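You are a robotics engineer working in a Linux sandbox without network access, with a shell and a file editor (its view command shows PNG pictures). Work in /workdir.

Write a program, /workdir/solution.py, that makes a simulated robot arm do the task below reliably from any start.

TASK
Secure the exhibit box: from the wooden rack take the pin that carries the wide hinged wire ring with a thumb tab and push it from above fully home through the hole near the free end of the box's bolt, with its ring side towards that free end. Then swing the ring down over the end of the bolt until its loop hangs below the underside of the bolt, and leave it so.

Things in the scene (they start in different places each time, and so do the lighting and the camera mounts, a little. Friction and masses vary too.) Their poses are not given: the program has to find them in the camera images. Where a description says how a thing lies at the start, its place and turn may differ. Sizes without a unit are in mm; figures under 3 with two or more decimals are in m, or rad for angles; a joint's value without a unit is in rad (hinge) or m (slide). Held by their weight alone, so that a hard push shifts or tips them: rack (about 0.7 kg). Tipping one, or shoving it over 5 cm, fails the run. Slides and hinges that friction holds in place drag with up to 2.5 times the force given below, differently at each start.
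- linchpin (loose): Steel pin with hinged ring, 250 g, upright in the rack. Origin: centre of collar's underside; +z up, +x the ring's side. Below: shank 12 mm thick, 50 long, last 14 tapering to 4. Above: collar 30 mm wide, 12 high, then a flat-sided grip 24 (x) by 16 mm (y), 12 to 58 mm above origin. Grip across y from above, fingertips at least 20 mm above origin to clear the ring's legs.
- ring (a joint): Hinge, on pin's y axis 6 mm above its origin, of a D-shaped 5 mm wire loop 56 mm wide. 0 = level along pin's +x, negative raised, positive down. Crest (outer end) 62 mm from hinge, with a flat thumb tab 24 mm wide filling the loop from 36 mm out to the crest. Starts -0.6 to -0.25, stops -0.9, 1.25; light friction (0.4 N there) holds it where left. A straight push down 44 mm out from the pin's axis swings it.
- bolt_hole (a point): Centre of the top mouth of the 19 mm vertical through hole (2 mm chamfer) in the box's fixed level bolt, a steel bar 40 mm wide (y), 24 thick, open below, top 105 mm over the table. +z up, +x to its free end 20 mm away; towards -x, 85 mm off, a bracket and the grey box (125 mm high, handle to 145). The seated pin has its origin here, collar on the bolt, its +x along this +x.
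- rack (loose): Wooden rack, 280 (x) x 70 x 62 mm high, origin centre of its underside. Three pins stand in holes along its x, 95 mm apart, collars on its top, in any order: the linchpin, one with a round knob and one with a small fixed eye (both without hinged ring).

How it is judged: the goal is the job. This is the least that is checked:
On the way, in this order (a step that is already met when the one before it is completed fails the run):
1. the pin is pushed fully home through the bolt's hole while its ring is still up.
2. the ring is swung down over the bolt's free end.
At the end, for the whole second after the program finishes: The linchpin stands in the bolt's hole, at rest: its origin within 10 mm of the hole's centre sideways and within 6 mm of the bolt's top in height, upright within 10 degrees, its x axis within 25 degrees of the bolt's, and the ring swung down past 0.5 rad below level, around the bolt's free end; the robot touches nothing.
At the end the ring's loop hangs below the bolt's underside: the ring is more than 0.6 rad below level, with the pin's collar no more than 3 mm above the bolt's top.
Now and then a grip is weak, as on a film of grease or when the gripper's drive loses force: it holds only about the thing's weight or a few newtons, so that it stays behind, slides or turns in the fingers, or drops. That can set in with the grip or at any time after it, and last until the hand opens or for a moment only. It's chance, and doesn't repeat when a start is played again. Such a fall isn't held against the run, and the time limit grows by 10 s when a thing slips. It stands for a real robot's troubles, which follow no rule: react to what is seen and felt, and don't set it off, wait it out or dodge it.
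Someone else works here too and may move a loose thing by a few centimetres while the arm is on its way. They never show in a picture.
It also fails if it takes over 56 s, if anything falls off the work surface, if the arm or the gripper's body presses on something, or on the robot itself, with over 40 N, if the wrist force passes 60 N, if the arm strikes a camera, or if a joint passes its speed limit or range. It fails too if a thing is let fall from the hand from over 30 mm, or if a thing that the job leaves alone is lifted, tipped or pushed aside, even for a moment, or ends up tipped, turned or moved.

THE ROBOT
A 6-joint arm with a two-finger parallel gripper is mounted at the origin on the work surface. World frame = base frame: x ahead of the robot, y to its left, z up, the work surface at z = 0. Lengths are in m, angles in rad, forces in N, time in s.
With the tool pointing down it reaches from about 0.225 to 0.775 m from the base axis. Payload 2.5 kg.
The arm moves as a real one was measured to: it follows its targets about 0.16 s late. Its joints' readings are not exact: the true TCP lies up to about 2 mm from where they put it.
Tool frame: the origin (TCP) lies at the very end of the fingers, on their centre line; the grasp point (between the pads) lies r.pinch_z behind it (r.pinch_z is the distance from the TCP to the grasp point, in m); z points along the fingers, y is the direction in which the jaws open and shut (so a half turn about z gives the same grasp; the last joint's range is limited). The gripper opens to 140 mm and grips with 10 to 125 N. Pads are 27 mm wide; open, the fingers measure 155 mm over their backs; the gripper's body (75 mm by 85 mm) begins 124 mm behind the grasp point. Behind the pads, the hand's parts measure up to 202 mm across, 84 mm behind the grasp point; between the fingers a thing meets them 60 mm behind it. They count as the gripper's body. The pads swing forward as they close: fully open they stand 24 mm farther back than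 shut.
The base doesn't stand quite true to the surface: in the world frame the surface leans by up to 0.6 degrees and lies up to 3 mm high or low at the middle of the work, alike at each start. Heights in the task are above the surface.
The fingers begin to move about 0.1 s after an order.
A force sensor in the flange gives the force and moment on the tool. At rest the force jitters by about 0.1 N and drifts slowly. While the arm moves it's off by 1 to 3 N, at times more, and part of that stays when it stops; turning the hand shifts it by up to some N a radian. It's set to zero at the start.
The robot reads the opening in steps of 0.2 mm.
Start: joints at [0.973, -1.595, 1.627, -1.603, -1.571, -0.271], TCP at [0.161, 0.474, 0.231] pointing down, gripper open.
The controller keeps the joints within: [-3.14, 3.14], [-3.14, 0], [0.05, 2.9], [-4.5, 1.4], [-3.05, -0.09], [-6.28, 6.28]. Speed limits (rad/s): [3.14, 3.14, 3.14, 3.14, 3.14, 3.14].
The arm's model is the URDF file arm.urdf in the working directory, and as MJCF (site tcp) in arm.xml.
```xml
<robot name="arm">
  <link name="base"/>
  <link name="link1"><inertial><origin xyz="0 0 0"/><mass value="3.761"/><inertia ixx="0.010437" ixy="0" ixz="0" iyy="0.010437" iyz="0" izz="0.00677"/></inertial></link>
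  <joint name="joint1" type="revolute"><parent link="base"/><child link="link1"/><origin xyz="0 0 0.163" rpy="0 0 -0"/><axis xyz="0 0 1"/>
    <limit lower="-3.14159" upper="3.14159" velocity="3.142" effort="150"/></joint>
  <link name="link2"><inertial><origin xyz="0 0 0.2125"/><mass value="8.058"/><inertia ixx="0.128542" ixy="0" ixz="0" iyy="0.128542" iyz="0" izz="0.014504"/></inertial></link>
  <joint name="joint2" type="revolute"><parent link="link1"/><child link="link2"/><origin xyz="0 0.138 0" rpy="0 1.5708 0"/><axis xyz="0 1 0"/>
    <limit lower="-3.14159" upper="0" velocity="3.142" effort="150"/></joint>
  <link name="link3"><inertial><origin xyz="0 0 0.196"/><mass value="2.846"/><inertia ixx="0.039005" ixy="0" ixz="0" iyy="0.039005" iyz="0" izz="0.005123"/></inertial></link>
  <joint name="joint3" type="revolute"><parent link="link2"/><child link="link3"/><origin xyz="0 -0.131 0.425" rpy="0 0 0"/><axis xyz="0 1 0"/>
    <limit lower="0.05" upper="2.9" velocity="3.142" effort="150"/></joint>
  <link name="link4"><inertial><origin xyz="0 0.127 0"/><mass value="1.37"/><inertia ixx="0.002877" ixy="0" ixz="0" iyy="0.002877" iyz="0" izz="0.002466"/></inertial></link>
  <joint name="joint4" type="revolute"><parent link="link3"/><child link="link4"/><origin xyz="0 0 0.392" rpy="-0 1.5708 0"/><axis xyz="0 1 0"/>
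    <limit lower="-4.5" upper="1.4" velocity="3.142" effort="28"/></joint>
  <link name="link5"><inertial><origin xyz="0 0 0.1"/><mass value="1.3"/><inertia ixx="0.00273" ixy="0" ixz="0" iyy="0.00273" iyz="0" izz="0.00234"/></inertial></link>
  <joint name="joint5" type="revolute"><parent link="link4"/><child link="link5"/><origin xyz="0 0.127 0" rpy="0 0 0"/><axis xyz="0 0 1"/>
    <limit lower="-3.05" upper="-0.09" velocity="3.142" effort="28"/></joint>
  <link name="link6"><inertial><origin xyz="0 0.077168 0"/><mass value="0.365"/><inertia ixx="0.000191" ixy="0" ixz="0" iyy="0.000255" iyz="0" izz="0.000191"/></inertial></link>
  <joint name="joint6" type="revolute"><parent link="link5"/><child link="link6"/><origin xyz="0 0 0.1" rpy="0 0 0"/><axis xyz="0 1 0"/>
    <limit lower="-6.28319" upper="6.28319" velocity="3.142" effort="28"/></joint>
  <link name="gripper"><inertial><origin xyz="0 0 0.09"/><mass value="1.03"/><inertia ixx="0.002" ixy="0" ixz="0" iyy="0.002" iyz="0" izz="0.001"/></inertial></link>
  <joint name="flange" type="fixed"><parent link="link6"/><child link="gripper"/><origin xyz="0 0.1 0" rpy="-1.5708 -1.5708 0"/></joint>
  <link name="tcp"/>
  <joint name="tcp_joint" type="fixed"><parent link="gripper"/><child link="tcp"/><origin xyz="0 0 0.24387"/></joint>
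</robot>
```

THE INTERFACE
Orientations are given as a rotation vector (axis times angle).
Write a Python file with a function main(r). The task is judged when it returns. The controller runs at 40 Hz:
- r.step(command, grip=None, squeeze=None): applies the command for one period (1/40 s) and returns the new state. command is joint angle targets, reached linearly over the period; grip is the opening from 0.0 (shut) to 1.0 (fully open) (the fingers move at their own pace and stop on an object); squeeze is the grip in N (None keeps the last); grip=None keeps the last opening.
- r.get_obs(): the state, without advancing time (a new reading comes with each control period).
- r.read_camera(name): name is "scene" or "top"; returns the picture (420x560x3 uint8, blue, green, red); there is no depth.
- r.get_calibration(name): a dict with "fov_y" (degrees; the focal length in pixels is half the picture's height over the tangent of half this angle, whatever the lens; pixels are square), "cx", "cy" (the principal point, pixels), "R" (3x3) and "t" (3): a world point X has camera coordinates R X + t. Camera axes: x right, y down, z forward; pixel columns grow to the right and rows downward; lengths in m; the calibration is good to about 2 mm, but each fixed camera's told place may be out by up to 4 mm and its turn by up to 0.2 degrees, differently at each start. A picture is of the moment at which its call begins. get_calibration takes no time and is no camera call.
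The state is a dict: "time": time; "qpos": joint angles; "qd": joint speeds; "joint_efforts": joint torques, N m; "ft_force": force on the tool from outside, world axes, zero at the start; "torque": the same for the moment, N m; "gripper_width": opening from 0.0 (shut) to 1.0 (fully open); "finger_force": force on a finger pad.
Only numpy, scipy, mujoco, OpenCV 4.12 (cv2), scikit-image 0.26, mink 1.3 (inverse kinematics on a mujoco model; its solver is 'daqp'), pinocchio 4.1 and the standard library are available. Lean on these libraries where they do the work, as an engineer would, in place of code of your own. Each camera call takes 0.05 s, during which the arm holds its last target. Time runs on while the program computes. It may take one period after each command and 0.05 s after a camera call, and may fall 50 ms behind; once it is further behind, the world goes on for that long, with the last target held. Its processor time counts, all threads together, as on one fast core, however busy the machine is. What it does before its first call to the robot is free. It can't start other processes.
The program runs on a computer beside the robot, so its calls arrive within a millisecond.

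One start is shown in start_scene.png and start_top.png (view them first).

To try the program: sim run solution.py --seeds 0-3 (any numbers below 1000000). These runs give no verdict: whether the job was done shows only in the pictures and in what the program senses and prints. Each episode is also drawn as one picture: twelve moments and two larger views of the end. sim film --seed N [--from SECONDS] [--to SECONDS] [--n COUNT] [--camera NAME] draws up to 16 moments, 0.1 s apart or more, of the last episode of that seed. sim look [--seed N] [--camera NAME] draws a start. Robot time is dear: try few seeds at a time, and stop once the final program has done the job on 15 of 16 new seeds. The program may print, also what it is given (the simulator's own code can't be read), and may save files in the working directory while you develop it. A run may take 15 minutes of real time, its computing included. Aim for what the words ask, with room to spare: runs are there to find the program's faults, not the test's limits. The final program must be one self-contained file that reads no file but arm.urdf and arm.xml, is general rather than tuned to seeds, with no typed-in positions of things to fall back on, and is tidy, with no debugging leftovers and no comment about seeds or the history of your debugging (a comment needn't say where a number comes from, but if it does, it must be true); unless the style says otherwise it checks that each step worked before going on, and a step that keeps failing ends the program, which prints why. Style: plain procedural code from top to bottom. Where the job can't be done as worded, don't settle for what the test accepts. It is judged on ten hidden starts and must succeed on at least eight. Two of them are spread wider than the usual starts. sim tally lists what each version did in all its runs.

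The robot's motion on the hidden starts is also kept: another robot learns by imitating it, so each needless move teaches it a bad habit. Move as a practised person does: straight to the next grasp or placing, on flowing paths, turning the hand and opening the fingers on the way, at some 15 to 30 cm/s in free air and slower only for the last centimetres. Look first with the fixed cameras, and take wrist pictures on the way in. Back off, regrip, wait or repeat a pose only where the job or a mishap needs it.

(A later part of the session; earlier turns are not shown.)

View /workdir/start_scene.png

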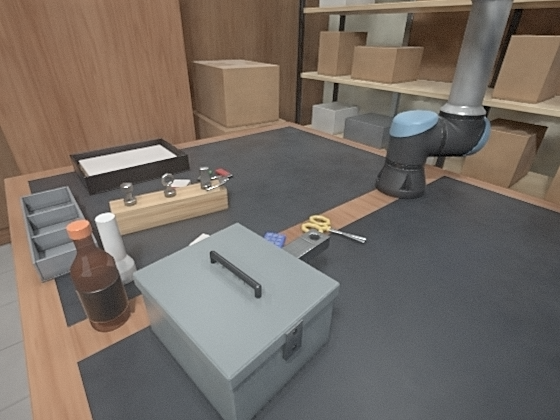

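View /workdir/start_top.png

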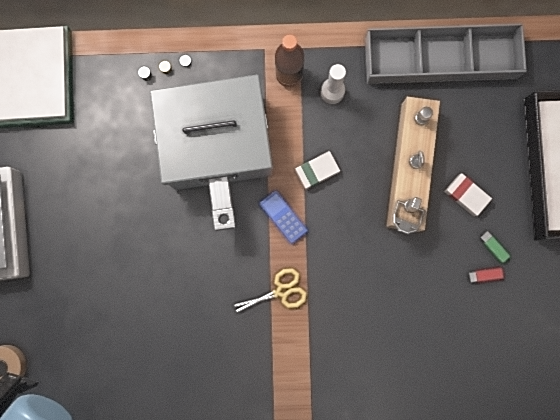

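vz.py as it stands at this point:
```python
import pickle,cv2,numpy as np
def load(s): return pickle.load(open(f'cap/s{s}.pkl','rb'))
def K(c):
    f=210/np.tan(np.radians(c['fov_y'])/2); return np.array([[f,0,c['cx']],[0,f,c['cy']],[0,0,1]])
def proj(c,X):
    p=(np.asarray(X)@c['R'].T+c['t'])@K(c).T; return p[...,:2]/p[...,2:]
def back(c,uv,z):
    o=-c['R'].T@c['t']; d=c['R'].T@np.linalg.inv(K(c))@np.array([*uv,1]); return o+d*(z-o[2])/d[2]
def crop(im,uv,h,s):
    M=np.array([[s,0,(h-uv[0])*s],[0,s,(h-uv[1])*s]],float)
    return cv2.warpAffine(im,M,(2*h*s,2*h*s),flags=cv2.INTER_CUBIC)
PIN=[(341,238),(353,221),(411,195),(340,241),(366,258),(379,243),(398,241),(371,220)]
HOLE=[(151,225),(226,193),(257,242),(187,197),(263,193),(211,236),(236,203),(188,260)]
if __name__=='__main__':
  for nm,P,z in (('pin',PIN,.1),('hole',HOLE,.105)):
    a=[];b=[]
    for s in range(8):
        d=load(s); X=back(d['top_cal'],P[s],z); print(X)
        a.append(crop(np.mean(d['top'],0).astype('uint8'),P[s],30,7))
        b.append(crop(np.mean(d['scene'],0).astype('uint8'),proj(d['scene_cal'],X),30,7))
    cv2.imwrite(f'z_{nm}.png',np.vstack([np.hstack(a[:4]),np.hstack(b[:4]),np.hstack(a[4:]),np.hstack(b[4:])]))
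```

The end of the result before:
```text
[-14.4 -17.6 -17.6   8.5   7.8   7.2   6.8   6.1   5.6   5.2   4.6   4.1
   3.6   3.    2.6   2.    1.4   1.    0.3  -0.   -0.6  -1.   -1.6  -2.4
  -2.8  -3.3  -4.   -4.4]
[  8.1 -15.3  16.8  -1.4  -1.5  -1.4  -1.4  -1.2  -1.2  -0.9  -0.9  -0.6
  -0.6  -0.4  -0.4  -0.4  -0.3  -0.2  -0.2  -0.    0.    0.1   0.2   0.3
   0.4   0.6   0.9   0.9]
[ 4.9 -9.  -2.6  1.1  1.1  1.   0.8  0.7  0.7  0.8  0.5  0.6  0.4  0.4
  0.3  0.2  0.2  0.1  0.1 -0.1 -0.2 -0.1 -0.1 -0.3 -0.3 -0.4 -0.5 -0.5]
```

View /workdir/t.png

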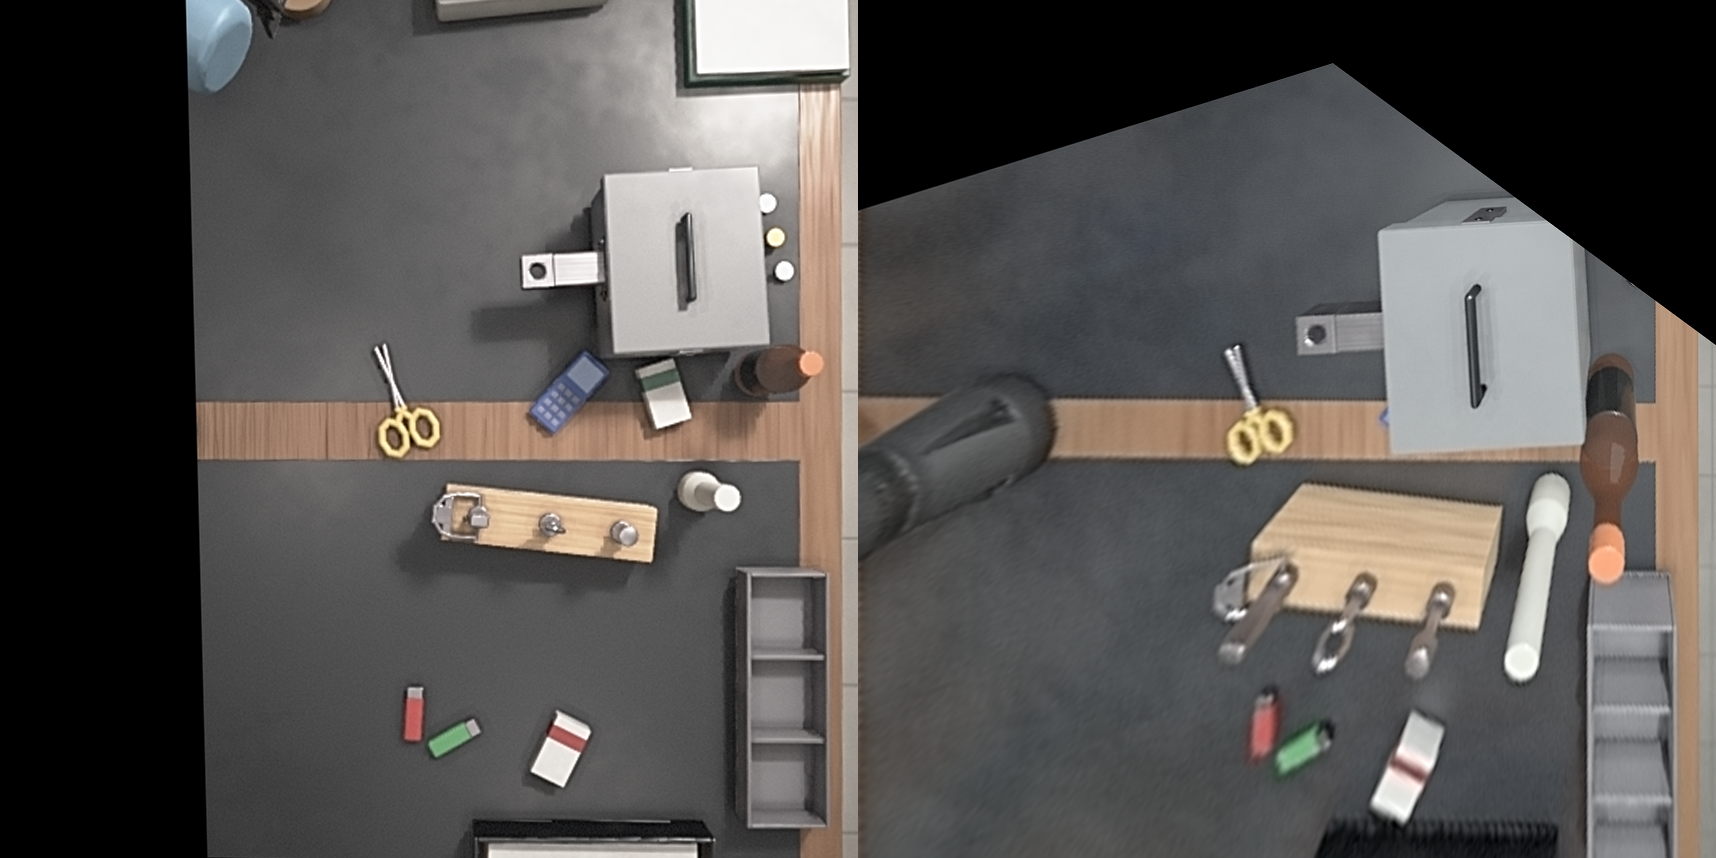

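```bash
cd /workdir; cat > per.py <<'E'
import cv2
import numpy as np
from scipy.spatial.transform import Rotation
cv2.setNumThreads(1)
RACK_SIZE = np.array([0.280, 0.070, 0.062])
SLOTS = (-0.095, 0.0, 0.095)
BOLT_TOP = 0.105
HINGE = np.array([0, 0, 0.006])

def make_view(image, cal):
    f = image.shape[0] / 2 / np.tan(np.radians(cal["fov_y"]) / 2)
    K = np.array([[f, 0, cal["cx"]], [0, f, cal["cy"]], [0, 0, 1]])
    R, t = np.asarray(cal["R"]), np.asarray(cal["t"])
    img = cv2.GaussianBlur(image.astype(np.float32), (0, 0), 0.6)
    mix = np.float32([[.33, .33, .33], [-1, 0, 1], [-.5, 1, -.5]])
    opp = cv2.transform(img, mix)
    gx, gy = cv2.Sobel(opp, -1, 1, 0, scale=1 / 8), cv2.Sobel(opp, -1, 0, 1, scale=1 / 8)
    ones = np.ones((1, 3), np.float32)
    xx, xy, yy = (cv2.transform(g, ones) for g in (gx * gx, gx * gy, gy * gy))
    contrast = cv2.GaussianBlur(xx + yy, (0, 0), 2.5) + 25
    b, g, r = cv2.split(img)
    wood = np.clip(((r - b) / (r + 20) - 0.10) / 0.12, 0, 1) * np.clip((g-b)/(r-b+1e-3+20*(r<=b))*5-.5,0,1)
    return dict(KR=K @ R, Kt=K @ t, f=f, eye=-R.T @ t, image=img, wood=wood, grey=opp[..., 0].copy(),
                edges=cv2.merge([xx / contrast, xy / contrast, yy / contrast]))

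def project(view, X):
    p = X @ view["KR"].T + view["Kt"]
    return p[..., :2] / p[..., 2:]

def sample(img, uv):
    return cv2.remap(img, uv.astype(np.float32), None, cv2.INTER_LINEAR)

def line(a, b, n, radius=0.0):
    """Edge samples (point, direction, offset) along a line given in mm; a rod of some radius has two outlines."""
    a, b = np.array(a, float), np.array(b, float)
    pts = a + np.outer((np.arange(n) + 0.5) / n, b - a)
    d = np.tile((b - a) / np.linalg.norm(b - a), (n, 1))
    return np.vstack([np.c_[pts, d, np.full(n, s)] for s in {radius, -radius}]) / 1000

def chain(corners, n, radius=0.0):
    return np.vstack([line(a, b, n, radius) for a, b in zip(corners, corners[1:])])

def circle(radius, z, n):
    return chain([(radius * np.cos(a), radius * np.sin(a), z) for a in np.linspace(0, 2 * np.pi, n + 1)], 1)

def oblong(x, y, z):
    return [(x, y, z), (-x, y, z), (-x, -y, z), (x, -y, z), (x, y, z)]

def spots(points):
    return np.array(points, float) / 1000

BOLT_EDGES = np.vstack([circle(10, 0, 20), line((20, -19, 0), (20, 19, 0), 14),
                        line((-60, 20, 0), (19, 20, 0), 18), line((-60, -20, 0), (19, -20, 0), 18)])
RACK_EDGES = np.vstack([line((-138, s * 35, 62), (138, s * 35, 62), 24) for s in (1, -1)] +
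                       [line((s * 140, -34, 62), (s * 140, 34, 62), 12) for s in (1, -1)])
ARC = [(34 + 28 * np.sin(a), 28 * np.cos(a), 0) for a in np.linspace(0, np.pi, 7)]
RING_EDGES = np.vstack([chain(ARC, 3, 2.5), line((36, -24, 0), (36, 24, 0), 16)] +
                       [line((2, s * 28, 0), (34, s * 28, 0), 7, 2.5) for s in (1, -1)] +
                       [line((0, s * 16, 0), (0, s * 27, 0), 3, 2.5) for s in (1, -1)])
RING_SOLID = spots([(x, y, 0) for x in (39, 43) for y in range(-24, 25, 8)] + [(x, y, 0) for x in (49, 56) for y in (-8, 0, 8)] + ARC +
                   [(x, y, 0) for x in (0, 10, 20) for y in (-28, 28)])
HEAD_EDGES = np.vstack([chain(oblong(12, 8, 58), 4), circle(15, 6, 16)] +
                       [line((x, y, 14), (x, y, 56), 5) for x, y, _ in oblong(12, 8, 0)[:4]])
HEAD_SOLID = spots([(x, y, z) for x, y, _ in oblong(9, 6, 0)[:4] for z in (6, 30, 55)])

def turn(axis, angle):
    """Rotation matrices about x, y or z (axis 0, 1, 2) for an array of angles."""
    c, s = np.cos(angle), np.sin(angle)
    i, j = (axis + 1) % 3, (axis + 2) % 3
    R = np.zeros(np.shape(angle) + (3, 3))
    R[..., axis, axis] = 1
    R[..., i, i], R[..., i, j], R[..., j, i], R[..., j, j] = c, -s, s, c
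    return R

def place(points, origin, R):
    return points @ R.swapaxes(-1, -2) + origin[..., None, :]

def outline(view, model, origin, R):
    M = (view["KR"] @ R).swapaxes(-1, -2).astype(np.float32)
    model = model.astype(np.float32)
    p = model[:, :3] @ M + (origin @ view["KR"].T + view["Kt"]).astype(np.float32)[:, None]
    d = model[:, 3:6] @ M
    depth = p[..., 2]
    u, v = p[..., 0] / depth, p[..., 1] / depth
    tu, tv = d[..., 0] - u * d[..., 2], d[..., 1] - v * d[..., 2]
    length = np.sqrt(tu * tu + tv * tv) + 1e-9
    tu, tv = tu / length, tv / length
    offset = model[:, 6] * float(view["f"]) / depth
    return np.dstack([u - tv * offset, v + tu * offset]), tu, tv

def edge_support(view, model, origin, R):
    uv, tu, tv = outline(view, model, origin, R)
    J = sample(view["edges"], uv)
    along = J[..., 0] * tu * tu + 2 * J[..., 1] * tu * tv + J[..., 2] * tv * tv
    across = J[..., 0] + J[..., 2] - along
    return np.sqrt(np.abs(across)) - np.sqrt(np.abs(along))

def woodiness(view, points, origin, R):
    return sample(view["wood"], project(view, place(points, origin, R)))

def refine(score, start, spread, rounds=10, count=100):
    rng = np.random.default_rng(0)
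    best, spread = np.array(start, float), np.array(spread, float)
    for _ in range(rounds):
        trials = best + spread * rng.uniform(-1, 1, (count, len(best)))
        trials[0] = best
        scores = score(trials)
        best = trials[scores.argmax()]
        spread = spread * 0.7
    return best, scores.max()

def plan_view(view, key, z, res):
    xs, ys = np.arange(0.15, 0.85, res), np.arange(-0.55, 0.55, res)
    grid = np.stack(np.meshgrid(xs, ys, [z], indexing="ij"), -1)[:, :, 0]
    return sample(view[key], project(view, grid)), grid

def peaks(response, count, gap):
    local = response == cv2.dilate(response, np.ones((gap, gap), np.uint8))
    rows, cols = np.nonzero(local)
    order = np.argsort(-response[rows, cols])[:count]
    return rows[order], cols[order]

def bolt_score(view, poses):
    s = edge_support(view, BOLT_EDGES, poses[:, :3], turn(2, poses[:, 3]))
    parts = np.stack([p.mean(1) for p in np.split(s, [20, 34, 52], axis=1)])
    return (parts.mean(0) + parts.min(0)) / 2

def find_bolt(top):
    res = 0.002
    grey, grid = plan_view(top, "grey", BOLT_TOP, res)
    rho = np.hypot(*np.mgrid[-9:10, -9:10]) * res
    disc, rim = np.float32(rho < 0.008), np.float32((rho > 0.012) & (rho < 0.018))
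    rim_mean = cv2.filter2D(grey, -1, rim / rim.sum())
    rim_spread = np.sqrt(np.abs(cv2.filter2D(grey * grey, -1, rim / rim.sum()) - rim_mean ** 2))
    response = np.abs(rim_mean - cv2.filter2D(grey, -1, disc / disc.sum())) / (rim_spread + 10)
    centres = grid[peaks(response, 25, 7)]
    poses = np.array([[*c, yaw] for c in centres for yaw in np.radians(np.arange(0, 360, 5))])
    scores = bolt_score(top, poses).reshape(len(centres), -1)
    starts = poses.reshape(len(centres), -1, 4)[np.arange(len(centres)), scores.argmax(1)]
    fits = [refine(lambda p: bolt_score(top, p), s, [.003, .003, 0, .08], 8, 60) for s in starts[np.argsort(-scores.max(1))[:4]]]
    fits.sort(key=lambda f: -f[1])
    return fits

RACK_WOOD = spots([(x, y, 62) for x in range(-130, 131, 20) for y in (-27, 27)])
RACK_SLOTS = spots([(x + d, 0, 72) for x in (-95, 0, 95) for d in (-6, 6)])
def rack_score(view, poses):
    origin, R = poses[:, :3], turn(2, poses[:, 3])
    return (edge_support(view, RACK_EDGES, origin, R).mean(1) + woodiness(view, RACK_WOOD, origin, R).mean(1)
            - 0.5 * woodiness(view, RACK_SLOTS, origin, R).mean(1))

def find_rack(top):
    res = 0.005
    wood, grid = plan_view(top, "wood", RACK_SIZE[2], res)
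    dx, dy = np.mgrid[-34:35, -34:35] * res
    found = []
    for yaw in np.radians(np.arange(-90, 90, 6)):
        u, v = np.abs(dx * np.cos(yaw) + dy * np.sin(yaw)), np.abs(dy * np.cos(yaw) - dx * np.sin(yaw))
        slots = np.minimum(np.hypot(u, v), np.hypot(u - SLOTS[2], v)) < 0.013
        inside = (u < 0.14) & (v < 0.035) & ~slots
        around = (u < 0.16) & (v < 0.055) & ~inside & ~slots
        kernel = inside / inside.sum() - 0.5 * around / around.sum() - 0.4 * slots / slots.sum()
        _, value, _, (col, row) = cv2.minMaxLoc(cv2.filter2D(wood, -1, kernel))
        found.append((value, [*grid[row, col], yaw]))
    found.sort(key=lambda f: -f[0])
    fits = [refine(lambda p: rack_score(top, p), s, [.008, .008, 0, .06]) for _, s in found[:3]]
    return max(fits, key=lambda f: f[1])

def pin_frames(poses):
    R = turn(2, poses[:, 3])
    return poses[:, :3], R, poses[:, :3] + R @ HINGE, R @ turn(1, poses[:, 4])

def pin_score(view, poses):
    origin, R, hinge, Rr = pin_frames(poses)
    edges = 0.35 * edge_support(view, HEAD_EDGES, origin, R).mean(1) + 0.65 * edge_support(view, RING_EDGES, hinge, Rr).mean(1)
    return edges - 0.3 * woodiness(view, HEAD_SOLID, origin, R).mean(1) - 0.3 * woodiness(view, RING_SOLID, hinge, Rr).mean(1)

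def find_pin(top, rack):
    fits = []
    for s in SLOTS:
        c = rack[:3] + turn(2, rack[3]) @ [s, 0, RACK_SIZE[2]]
        poses = np.array([[*c, yaw, ring] for yaw in np.radians(np.arange(0, 360, 5)) for ring in (-.6, -.45, -.25)])
        fits.append(refine(lambda p: pin_score(top, p), poses[pin_score(top, poses).argmax()], [.002, .002, 0, .1, .15]))
    fits.sort(key=lambda f: -f[1])
    return fits
E
cat > tp.py <<'E'
from per import *
import vz,time,sys
np.set_printoptions(precision=4,suppress=True,linewidth=200)
def draw(view,ctr,items,h=30,s=6):
    uv=project(view,ctr); im=vz.crop(view['image'].clip(0,255).astype('uint8'),uv,h,s)
    for m,o,R in items:
        for p in outline(view,m,o,R)[0][0]:
            cv2.circle(im,tuple(((p-uv+h)*s).round().astype(int)),1,(0,0,255),-1)
    return im
rows=[]
for s in range(8):
    d=vz.load(s); t0=time.process_time()
    top=make_view(d['top'][0],d['top_cal']); sc=make_view(d['scene'][0],d['scene_cal']); t1=time.process_time()
    B=find_bolt(top); t2=time.process_time(); rk=find_rack(top); t3=time.process_time(); P=find_pin(top,rk[0]); t4=time.process_time()
    b=B[0][0];p=P[0][0]
    b2=refine(lambda p:bolt_score(sc,p),b,[.01,.01,0,.02],12,200)
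    p2=refine(lambda p:pin_score(sc,p),p,[.01,.01,0,.02,.1],12,200)
    print(s,np.diff([t0,t1,t2,t3,t4]),'\n bolt',b,np.array([f[1] for f in B]),(b2[0]-b),b2[1],'\n rack',rk,'\n pin',p,np.array([f[1] for f in P]),p2[0]-p,p2[1])
    ims=[]
    for v,bb,pp in((top,b,p),(sc,b2[0],p2[0])):
        o,R,h,Rr=pin_frames(pp[None])
        ims+=[draw(v,bb[:3],[(BOLT_EDGES,bb[None,:3],turn(2,bb[None,3]))]),draw(v,pp[:3]+[-.02,0,.02],[(HEAD_EDGES,o,R),(RING_EDGES,h,Rr),(RACK_EDGES,rk[0][None,:3]-[0,0,.062]*np.array(rk[0][2]>.03),turn(2,rk[0][None,3]))])]
    rows.append(np.hstack(ims))
cv2.imwrite('t.png',np.vstack(rows[:4]));cv2.imwrite('t2.png',np.vstack(rows[4:]))
E
sed -i 's/found.append((value, \[\*grid\[row, col\], yaw\]))/found.append((value, [*grid[row, col, :2], 0, yaw]))/' per.py; python tp.py
```

View /workdir/t.png

```text
0 [0.0395 0.0675 0.1115 0.0504] 
 bolt [0.5072 0.2433 0.105  3.0384] [1.3768 0.4702 0.3983 0.3887] [-0.0107 -0.0062  0.     -0.0124] 1.2620137 
 rack (array([ 0.5767, -0.0875,  0.    ,  0.4675]), np.float64(1.8317320812860827)) 
 pin [ 0.4902 -0.1307  0.062   3.7079 -0.3706] [ 0.6201  0.0741 -0.0519] [-0.0146 -0.013   0.     -0.0143  0.0616] 0.35431837389129545
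1 [0.0321 0.0709 0.1125 0.0329] 
 bolt [0.5732 0.1075 0.105  3.46  ] [1.3793 0.4612 0.4238 0.3766] [ 0.0042 -0.0045  0.      0.0045] 0.7252897 
 rack (array([ 0.6109, -0.1734,  0.    , -0.166 ]), np.float64(2.0896657714173283)) 
 pin [ 0.5161 -0.1562  0.062   3.0775 -0.4776] [0.3534 0.1581 0.0165] [ 0.0046 -0.0005  0.     -0.0209 -0.0699] 0.32826642656784155
2 [0.017  0.0514 0.0965 0.0367] 
 bolt [0.4734 0.0328 0.105  3.1245] [1.0555 0.3673 0.3454 0.3211] [-0.0054  0.0029  0.     -0.0062] 1.0502021 
 rack (array([ 0.582 , -0.2962,  0.    , -0.3206]), np.float64(2.08411966591588)) 
 pin [ 0.5817 -0.2933  0.062   2.6777 -0.4107] [ 0.2584  0.0335 -0.0305] [-0.0051  0.0073  0.      0.0026  0.0111] 0.27060735729773605
3 [0.017  0.0545 0.0785 0.0308] 
 bolt [0.5407 0.2034 0.105  3.1861] [1.4133 0.4566 0.428  0.3557] [-0.0028  0.0017  0.      0.001 ] 1.2298585 
 rack (array([ 0.5622, -0.1229,  0.    , -0.1081]), np.float64(1.901205767489087)) 
 pin [ 0.4664 -0.1148  0.062   3.0942 -0.193 ] [ 0.5549 -0.0371 -0.0431] [-0.0005  0.0059  0.     -0.0141 -0.2045] 0.2902437223226974
4 [0.018  0.0539 0.0785 0.0311] 
 bolt [0.5759 0.0381 0.105  3.2677] [1.1872 0.4217 0.4135 0.3941] [-0.0021 -0.0042  0.      0.0077] 1.1498029 
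 rack (array([ 0.4495, -0.1749,  0.    , -0.0531]), np.float64(2.4379880274883026)) 
 pin [ 0.4482 -0.1747  0.062   3.3338 -0.3719] [0.6183 0.0441 0.0065] [-0.005  -0.0104  0.     -0.0222  0.0779] 0.1885353984911193
5 [0.0171 0.052  0.0807 0.0356] 
 bolt [0.4779 0.1287 0.105  2.9863] [1.3112 0.4834 0.3995 0.364 ] [-0.0004 -0.0023  0.      0.0062] 0.64825 
 rack (array([ 0.5596, -0.218 ,  0.    , -0.0257]), np.float64(2.0024448136532733)) 
 pin [ 0.4642 -0.2144  0.062   2.9412 -0.5372] [ 0.4817  0.0229 -0.0199] [-0.0022 -0.0041  0.     -0.0063 -0.0886] 0.2371059214309578
6 [0.0166 0.0492 0.0869 0.0339] 
 bolt [0.5551 0.0727 0.105  3.3828] [1.429  0.4509 0.3681 0.3382] [ 0.0001 -0.002   0.      0.0273] 1.142884 
 rack (array([ 0.579 , -0.2945,  0.    , -0.3525]), np.float64(2.2418612218148954)) 
 pin [ 0.4878 -0.2625  0.062   2.8264 -0.5523] [ 0.3733  0.0254 -0.0354] [-0.0012 -0.0031  0.     -0.0195 -0.0248] 0.2155619278708399
7 [0.0175 0.0562 0.0964 0.0589] 
 bolt [0.4265 0.188  0.105  2.9378] [1.4545 0.4596 0.4397 0.4056] [-0.0019  0.0012  0.      0.0041] 0.9870126 
 rack (array([ 0.6108, -0.1286,  0.    ,  0.4755]), np.float64(2.2426208969032553)) 
 pin [ 0.5278 -0.1722  0.062   3.5175 -0.4739] [ 0.5211  0.0947 -0.0182] [-0.007  -0.0057  0.      0.0106 -0.0265] 0.3438671132106306
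```

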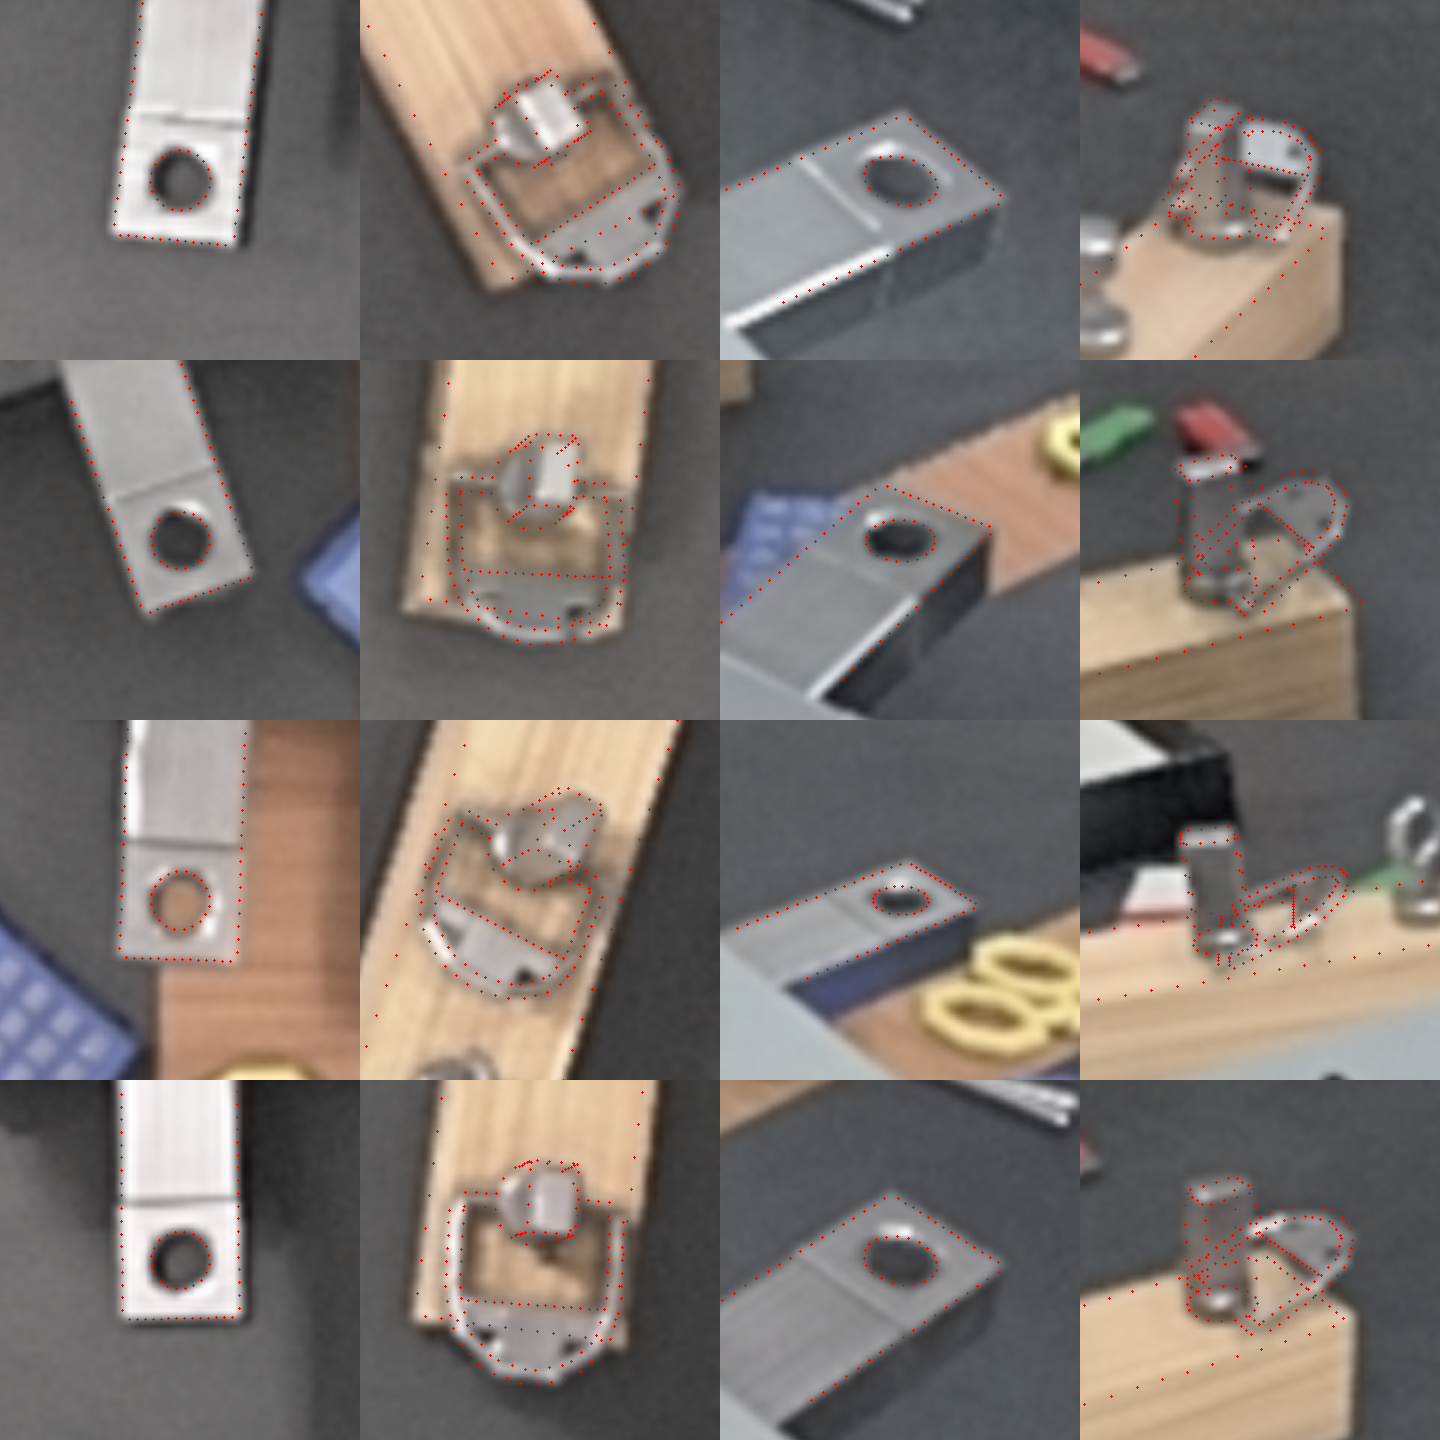

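```bash
cd /workdir; cat > tune.py <<'E'
import per,vz
from per import *
np.set_printoptions(precision=4,suppress=True,linewidth=200)
V=[]
for s in range(8):
    d=vz.load(s); top=make_view(np.mean(d['top'],0),d['top_cal']); sc=make_view(np.mean(d['scene'],0),d['scene_cal'])
    p=find_pin(top,find_rack(top)[0])[0][0]
    p2=refine(lambda p:pin_score(sc,p),p,[.01,.01,0,.02,.1],12,200)[0]
    V+=[(top,p),(sc,p2)]
def mk(w,c,tab,n,rad=2.5):
    ARC=[(c-w+w*np.sin(a),w*np.cos(a),0) for a in np.linspace(0,np.pi,n+1)]
    per.RING_EDGES=np.vstack([chain(ARC,3,rad), line((tab,-24,0),(tab,24,0),16)]+[line((2,s*w,0),(34,s*w,0),7,rad) for s in (1,-1)]+[line((0,s*16,0),(0,s*27,0),3,rad) for s in (1,-1)])
    F=[refine(lambda p:pin_score(v,p),p,[.002,.002,0,.05,.15],10,150) for v,p in V]
    print(w,c,tab,n,rad,np.mean([f[1] for f in F[::2]]).round(3),np.mean([f[1] for f in F[1::2]]).round(3),np.array([a[0][4]-b[0][4] for a,b in zip(F[::2],F[1::2])]).round(2))
for a in [(28,62,36,6),(28,62,35,6),(28,62,34,6),(28,62,37,6),(28,63,36,6),(28,61,36,6),(27,62,36,6),(29,62,36,6),(28,62,36,5),(28,62,36,8),(28,62,36,6,3),(28,62,36,6,2)]: mk(*a)
E
python tune.py
cat > mot.py <<'E'

DT = 1 / 40
DOWN = np.diag([1.0, -1.0, -1.0])
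SMOOTH = np.hanning(16)[1:-1] / np.hanning(16).sum()
def hand_rotation(pose):
    return turn(2, pose[3]) @ turn(1, pose[4]) @ DOWN
def wrap(a): return (a + np.pi) % (2 * np.pi) - np.pi
def hand_pose(arm):
    data = arm["data"]
    data.qpos[:] = arm["obs"]["qpos"]
    mujoco.mj_kinematics(arm["model"], data)
    site = data.site("tcp")
    yaw, pitch, _ = Rotation.from_matrix(site.xmat.reshape(3, 3) @ DOWN).as_euler("ZYX")
    return np.r_[site.xpos, yaw, pitch]
def connect(r):
    model = mujoco.MjModel.from_xml_path("arm.xml")
    arm = dict(r=r, model=model, data=mujoco.MjData(model), ik=mink.Configuration(model), obs=r.get_obs(), grip=1.0, squeeze=40,
               task=mink.FrameTask("tcp", "site", position_cost=1.0, orientation_cost=0.3), limits=[mink.ConfigurationLimit(model)])
    arm["ik"].update(arm["obs"]["qpos"])
    arm["trail"] = np.tile(hand_pose(arm), (len(SMOOTH), 1))
    return arm
def command(arm, pose):
    arm["task"].set_target(mink.SE3.from_rotation_and_translation(mink.SO3.from_matrix(hand_rotation(pose)), pose[:3]))
    for _ in range(2):
        arm["ik"].integrate_inplace(mink.solve_ik(arm["ik"], [arm["task"]], DT, "daqp", damping=1e-6, limits=arm["limits"]), DT)
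    arm["obs"] = arm["r"].step(arm["ik"].q, grip=arm["grip"], squeeze=arm["squeeze"])
def advance(arm, goal, speed):
    gap = goal - arm["trail"][-1]
    periods = max(np.linalg.norm(gap[:3]) / speed, np.abs(gap[3:]).max() / 1.3) / DT
    arm["trail"] = np.vstack([arm["trail"][1:], arm["trail"][-1] + gap / max(periods, 1)])
    command(arm, SMOOTH @ arm["trail"])
    return periods <= 1
def move(arm, goal, speed):
    while not advance(arm, np.array(goal), speed): pass
def settle(arm, extra=6):
    for _ in range(len(SMOOTH) + extra): advance(arm, arm["trail"][-1], 1)
def direct(arm,pose):
    arm["trail"][:]=pose; command(arm,pose)
def main(r):
    top=make_view(r.read_camera('top'),r.get_calibration('top')); sc=make_view(r.read_camera('scene'),r.get_calibration('scene'))
    b=find_bolt(top)[0][0]; p=find_pin(top,find_rack(top)[0])[0][0]
    b2=refine(lambda p:bolt_score(sc,p),b,[.01,.01,0,.02],12,200)[0]
    p2=refine(lambda p:pin_score(sc,p),p,[.01,.01,0,.02,.1],12,200)[0]
    print(b,b2-b,p,p2-p)
    b[:2]+=.35*(b2-b)[:2]; p[:2]+=.35*(p2-p)[:2]
    arm=connect(r); print(arm['trail'][-1])
    flip=np.pi*np.round(wrap(p[3]-arm['trail'][-1][3])/np.pi)
    def at(o,x,z): return np.r_[o[:3]+turn(2,o[3])@[x,0,z], wrap(o[3]-np.pi),0]
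    arm['grip']=.4
    k=0
    while not advance(arm,at(p,0,.13),.28):
        k+=1
        if k%12==0: r.read_camera('top'); r.read_camera('scene')
    move(arm,at(p,0,.075),.15); settle(arm); r.read_camera('top'); r.read_camera('scene')
    p3=refine(lambda q:pin_score(make_view(r.read_camera('scene'),r.get_calibration('scene')),q),p2,[.002,.002,0,.02,.1],1,200); print(p3)
    move(arm,at(p,0,.028),.08); settle(arm)
    arm['grip']=0; settle(arm,16); r.read_camera('top'); r.read_camera('scene')
    move(arm,at(p,0,.1),.12); move(arm,at(p,0,.15),.25); r.read_camera('top'); r.read_camera('scene')
    move(arm,at(b,0,.11),.25); r.read_camera('top'); r.read_camera('scene'); move(arm,at(b,0,.028+.058),.1); settle(arm)
    r.read_camera('top'); r.read_camera('scene')
    f0=arm['obs']['ft_force'].copy(); pose=arm['trail'][-1].copy()
    for i in range(200):
        f=arm['obs']['ft_force']-f0
        if f[2]>8: break
        pose[2]-=.02*DT
        pose[:2]+=np.clip(f[:2]-np.clip(f[:2],-1.5,1.5),-10,10)*.001*DT
        direct(arm,pose)
    print('seat',hand_pose(arm)-at(b,0,.028)); settle(arm,0); r.read_camera('scene')
    b[:2]=pose[:2]
    arm['grip']=.25; settle(arm,6)
    move(arm,at(b,0,.068),.12); arm['grip']=0; move(arm,at(b,.044,.068),.12); settle(arm,0); r.read_camera('top');r.read_camera('scene')
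    move(arm,at(b,.044,-.028),.06); settle(arm); r.read_camera('scene')
    move(arm,at(b,.06,.08),.15); settle(arm); r.read_camera('top'); r.read_camera('scene')
E
(echo "import mujoco, mink"; cat per.py mot.py) > solution.py
cat > tail.py <<'E'

import pickle as _p, os as _os
_main = main
class _R:
    def __init__(s, r): s.r=r; s.log=[]; s.pics=[]; s.pinch_z=r.pinch_z
    def step(s,c,grip=None,squeeze=None):
        o=s.r.step(c,grip=grip,squeeze=squeeze); s.log.append(dict(o,cmd=np.array(c),grip=grip,squeeze=squeeze)); return o
    def get_obs(s): return s.r.get_obs()
    def get_calibration(s,n): return s.r.get_calibration(n)
    def read_camera(s,n):
        o=s.r.get_obs(); im=s.r.read_camera(n); s.pics.append((n,o,im)); return im
def main(r):
    np.set_printoptions(precision=4,suppress=True,linewidth=200)
    R=_R(r)
    try: _main(R)
    finally:
        cal={n:r.get_calibration(n) for n in ('top','scene')}
        key='%d'%(abs(cal['top']['t'][1])*1e7%100000); print('LOG',key)
        _p.dump(dict(log=R.log,pics=R.pics,cal=cal),open('logs/%s.pkl'%key,'wb'))
E
cat > go.sh <<'E'
mkdir -p logs; cat solution.py tail.py $2 > dev.py; sim run dev.py --seeds $1 | tee -a runs.txt
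E
sh go.sh 0-1; ls pics
```

```text
28 62 36 6 2.5 0.469 0.289 [-0.06  0.11 -0.    0.25 -0.08  0.07  0.09 -0.03]
28 62 35 6 2.5 0.465 0.284 [ 0.04  0.08 -0.01  0.2  -0.04  0.07  0.03 -0.01]
28 62 34 6 2.5 0.455 0.285 [ 0.14  0.12  0.08  0.21 -0.04  0.06  0.06  0.1 ]
28 62 37 6 2.5 0.473 0.29 [-0.1   0.11  0.01  0.27 -0.11  0.07  0.09  0.  ]
28 63 36 6 2.5 0.469 0.296 [-0.07  0.1  -0.02  0.13 -0.11  0.04  0.04 -0.06]
28 61 36 6 2.5 0.473 0.284 [-0.04  0.1   0.01  0.35 -0.05  0.1   0.09  0.01]
27 62 36 6 2.5 0.439 0.285 [-0.03  0.07 -0.    0.28 -0.08  0.06  0.09 -0.02]
29 62 36 6 2.5 0.479 0.292 [-0.04  0.12 -0.    0.21 -0.08  0.09  0.02 -0.01]
28 62 36 5 2.5 0.482 0.294 [-0.03  0.11  0.04  0.35 -0.08  0.08  0.04 -0.02]
28 62 36 8 2.5 0.472 0.299 [-0.07  0.09  0.01  0.39 -0.09  0.06  0.03 -0.06]
28 62 36 6 3 0.459 0.284 [-0.02  0.11  0.02  0.16 -0.11  0.08  0.03 -0.03]
28 62 36 6 2 0.473 0.291 [-0.01  0.09  0.01  0.42 -0.07  0.07  0.08 -0.03]
seed 0: stopped at 15.57 s: the force at the wrist passed 60 N (15.57 s, 0.12 s of it while the program computed)
  peaks (forces smoothed over 0.04 s; joint_speed as a share of its limit): {'wrist_N': 60.31, 'joint_speed': 0.3}
  printed:
    [0.5072 0.2433 0.105  3.0384] [-0.0107 -0.0063  0.     -0.0129] [ 0.4902 -0.1307  0.062   3.7079 -0.3706] [-0.0147 -0.0132  0.     -0.0139  0.0675]
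    [0.1605 0.4735 0.2312 1.244  0.    ]
    (array([ 0.4755, -0.1439,  0.062 ,  3.694 , -0.3031]), np.float64(0.35860280407734796))
    seat [-0.0001 -0.     -0.0008 -0.      0.0006]
seed 1: stopped at 15.27 s: the force at the wrist passed 60 N (15.27 s, 0.17 s of it while the program computed)
  peaks (forces smoothed over 0.04 s; joint_speed as a share of its limit): {'wrist_N': 61.48, 'joint_speed': 0.24}
  printed:
    [0.5732 0.1075 0.105  3.46  ] [ 0.0043 -0.0045  0.      0.0006] [ 0.5161 -0.1562  0.062   3.0775 -0.4776] [ 0.0047 -0.0004  0.     -0.0142 -0.0664]
    [0.1605 0.4735 0.2312 1.244  0.    ]
    (array([ 0.521 , -0.1562,  0.062 ,  3.049 , -0.5628]), np.float64(0.32599324060237533))
    seat [ 0.     -0.0021 -0.0002 -0.0002  0.0004]
seed 0 drawn, picture: /workdir/pics/film_10_0.png
seed 1 drawn, picture: /workdir/pics/film_10_1.png
2 run
film_10_0.png
film_10_1.png
look_1.png
```

View /workdir/pics/film_10_0.png

```bash
cd /workdir; ls logs; python -c "import matplotlib; print('mpl')"; sim film --seed 0 --from 11.5 --to 15.6 --n 12
```

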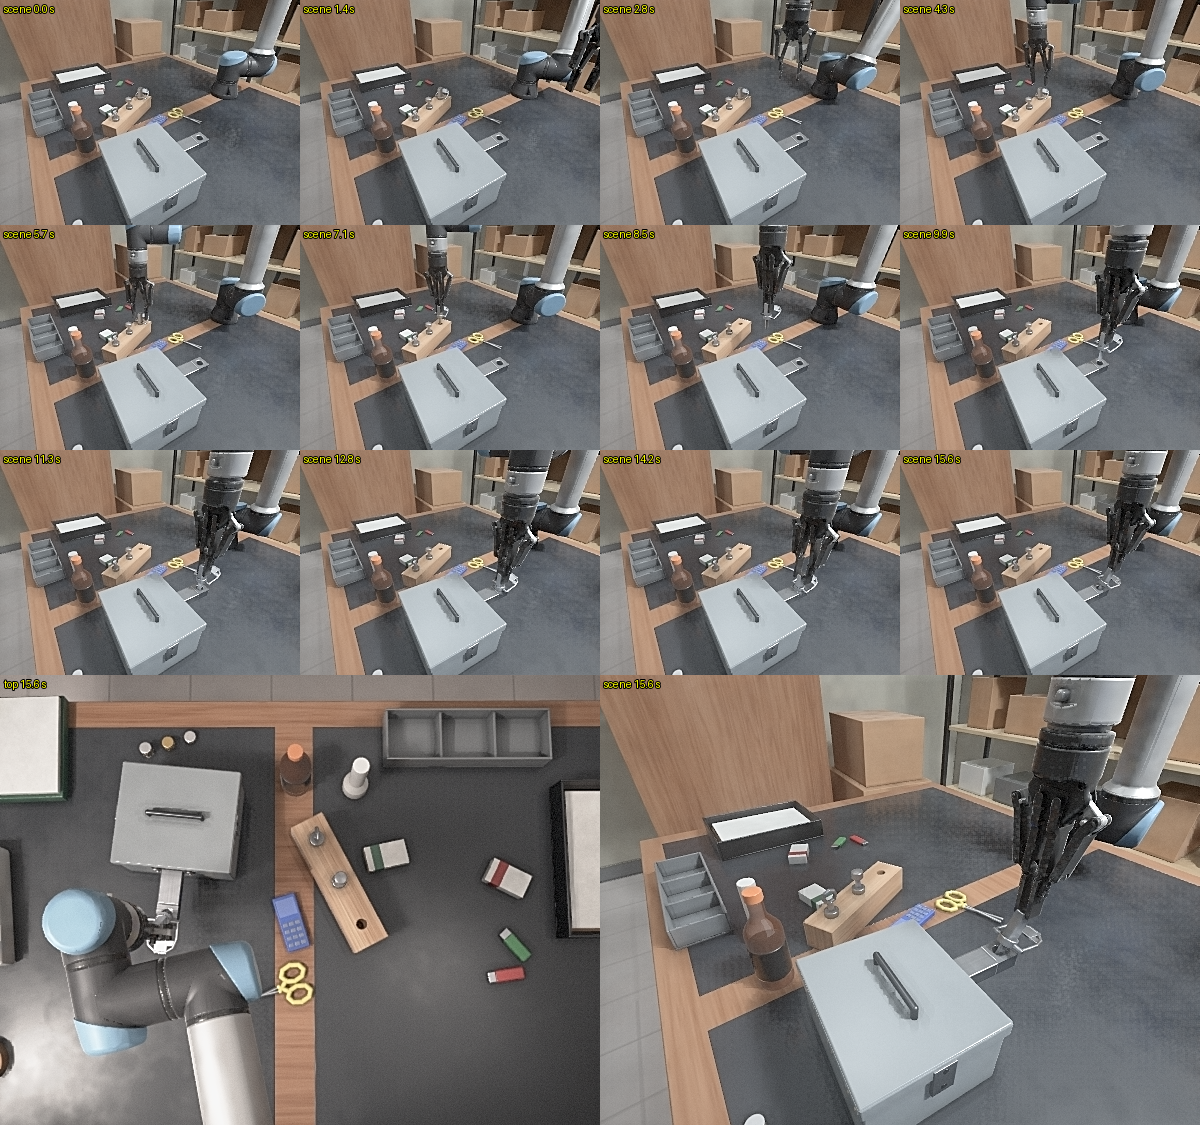

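```text
picture: /workdir/pics/part_0_0.png
Traceback (most recent call last):
  File "<string>", line 1, in <module>
    import matplotlib; print('mpl')
    ^^^^^^^^^^^^^^^^^
ModuleNotFoundError: No module named 'matplotlib'
```

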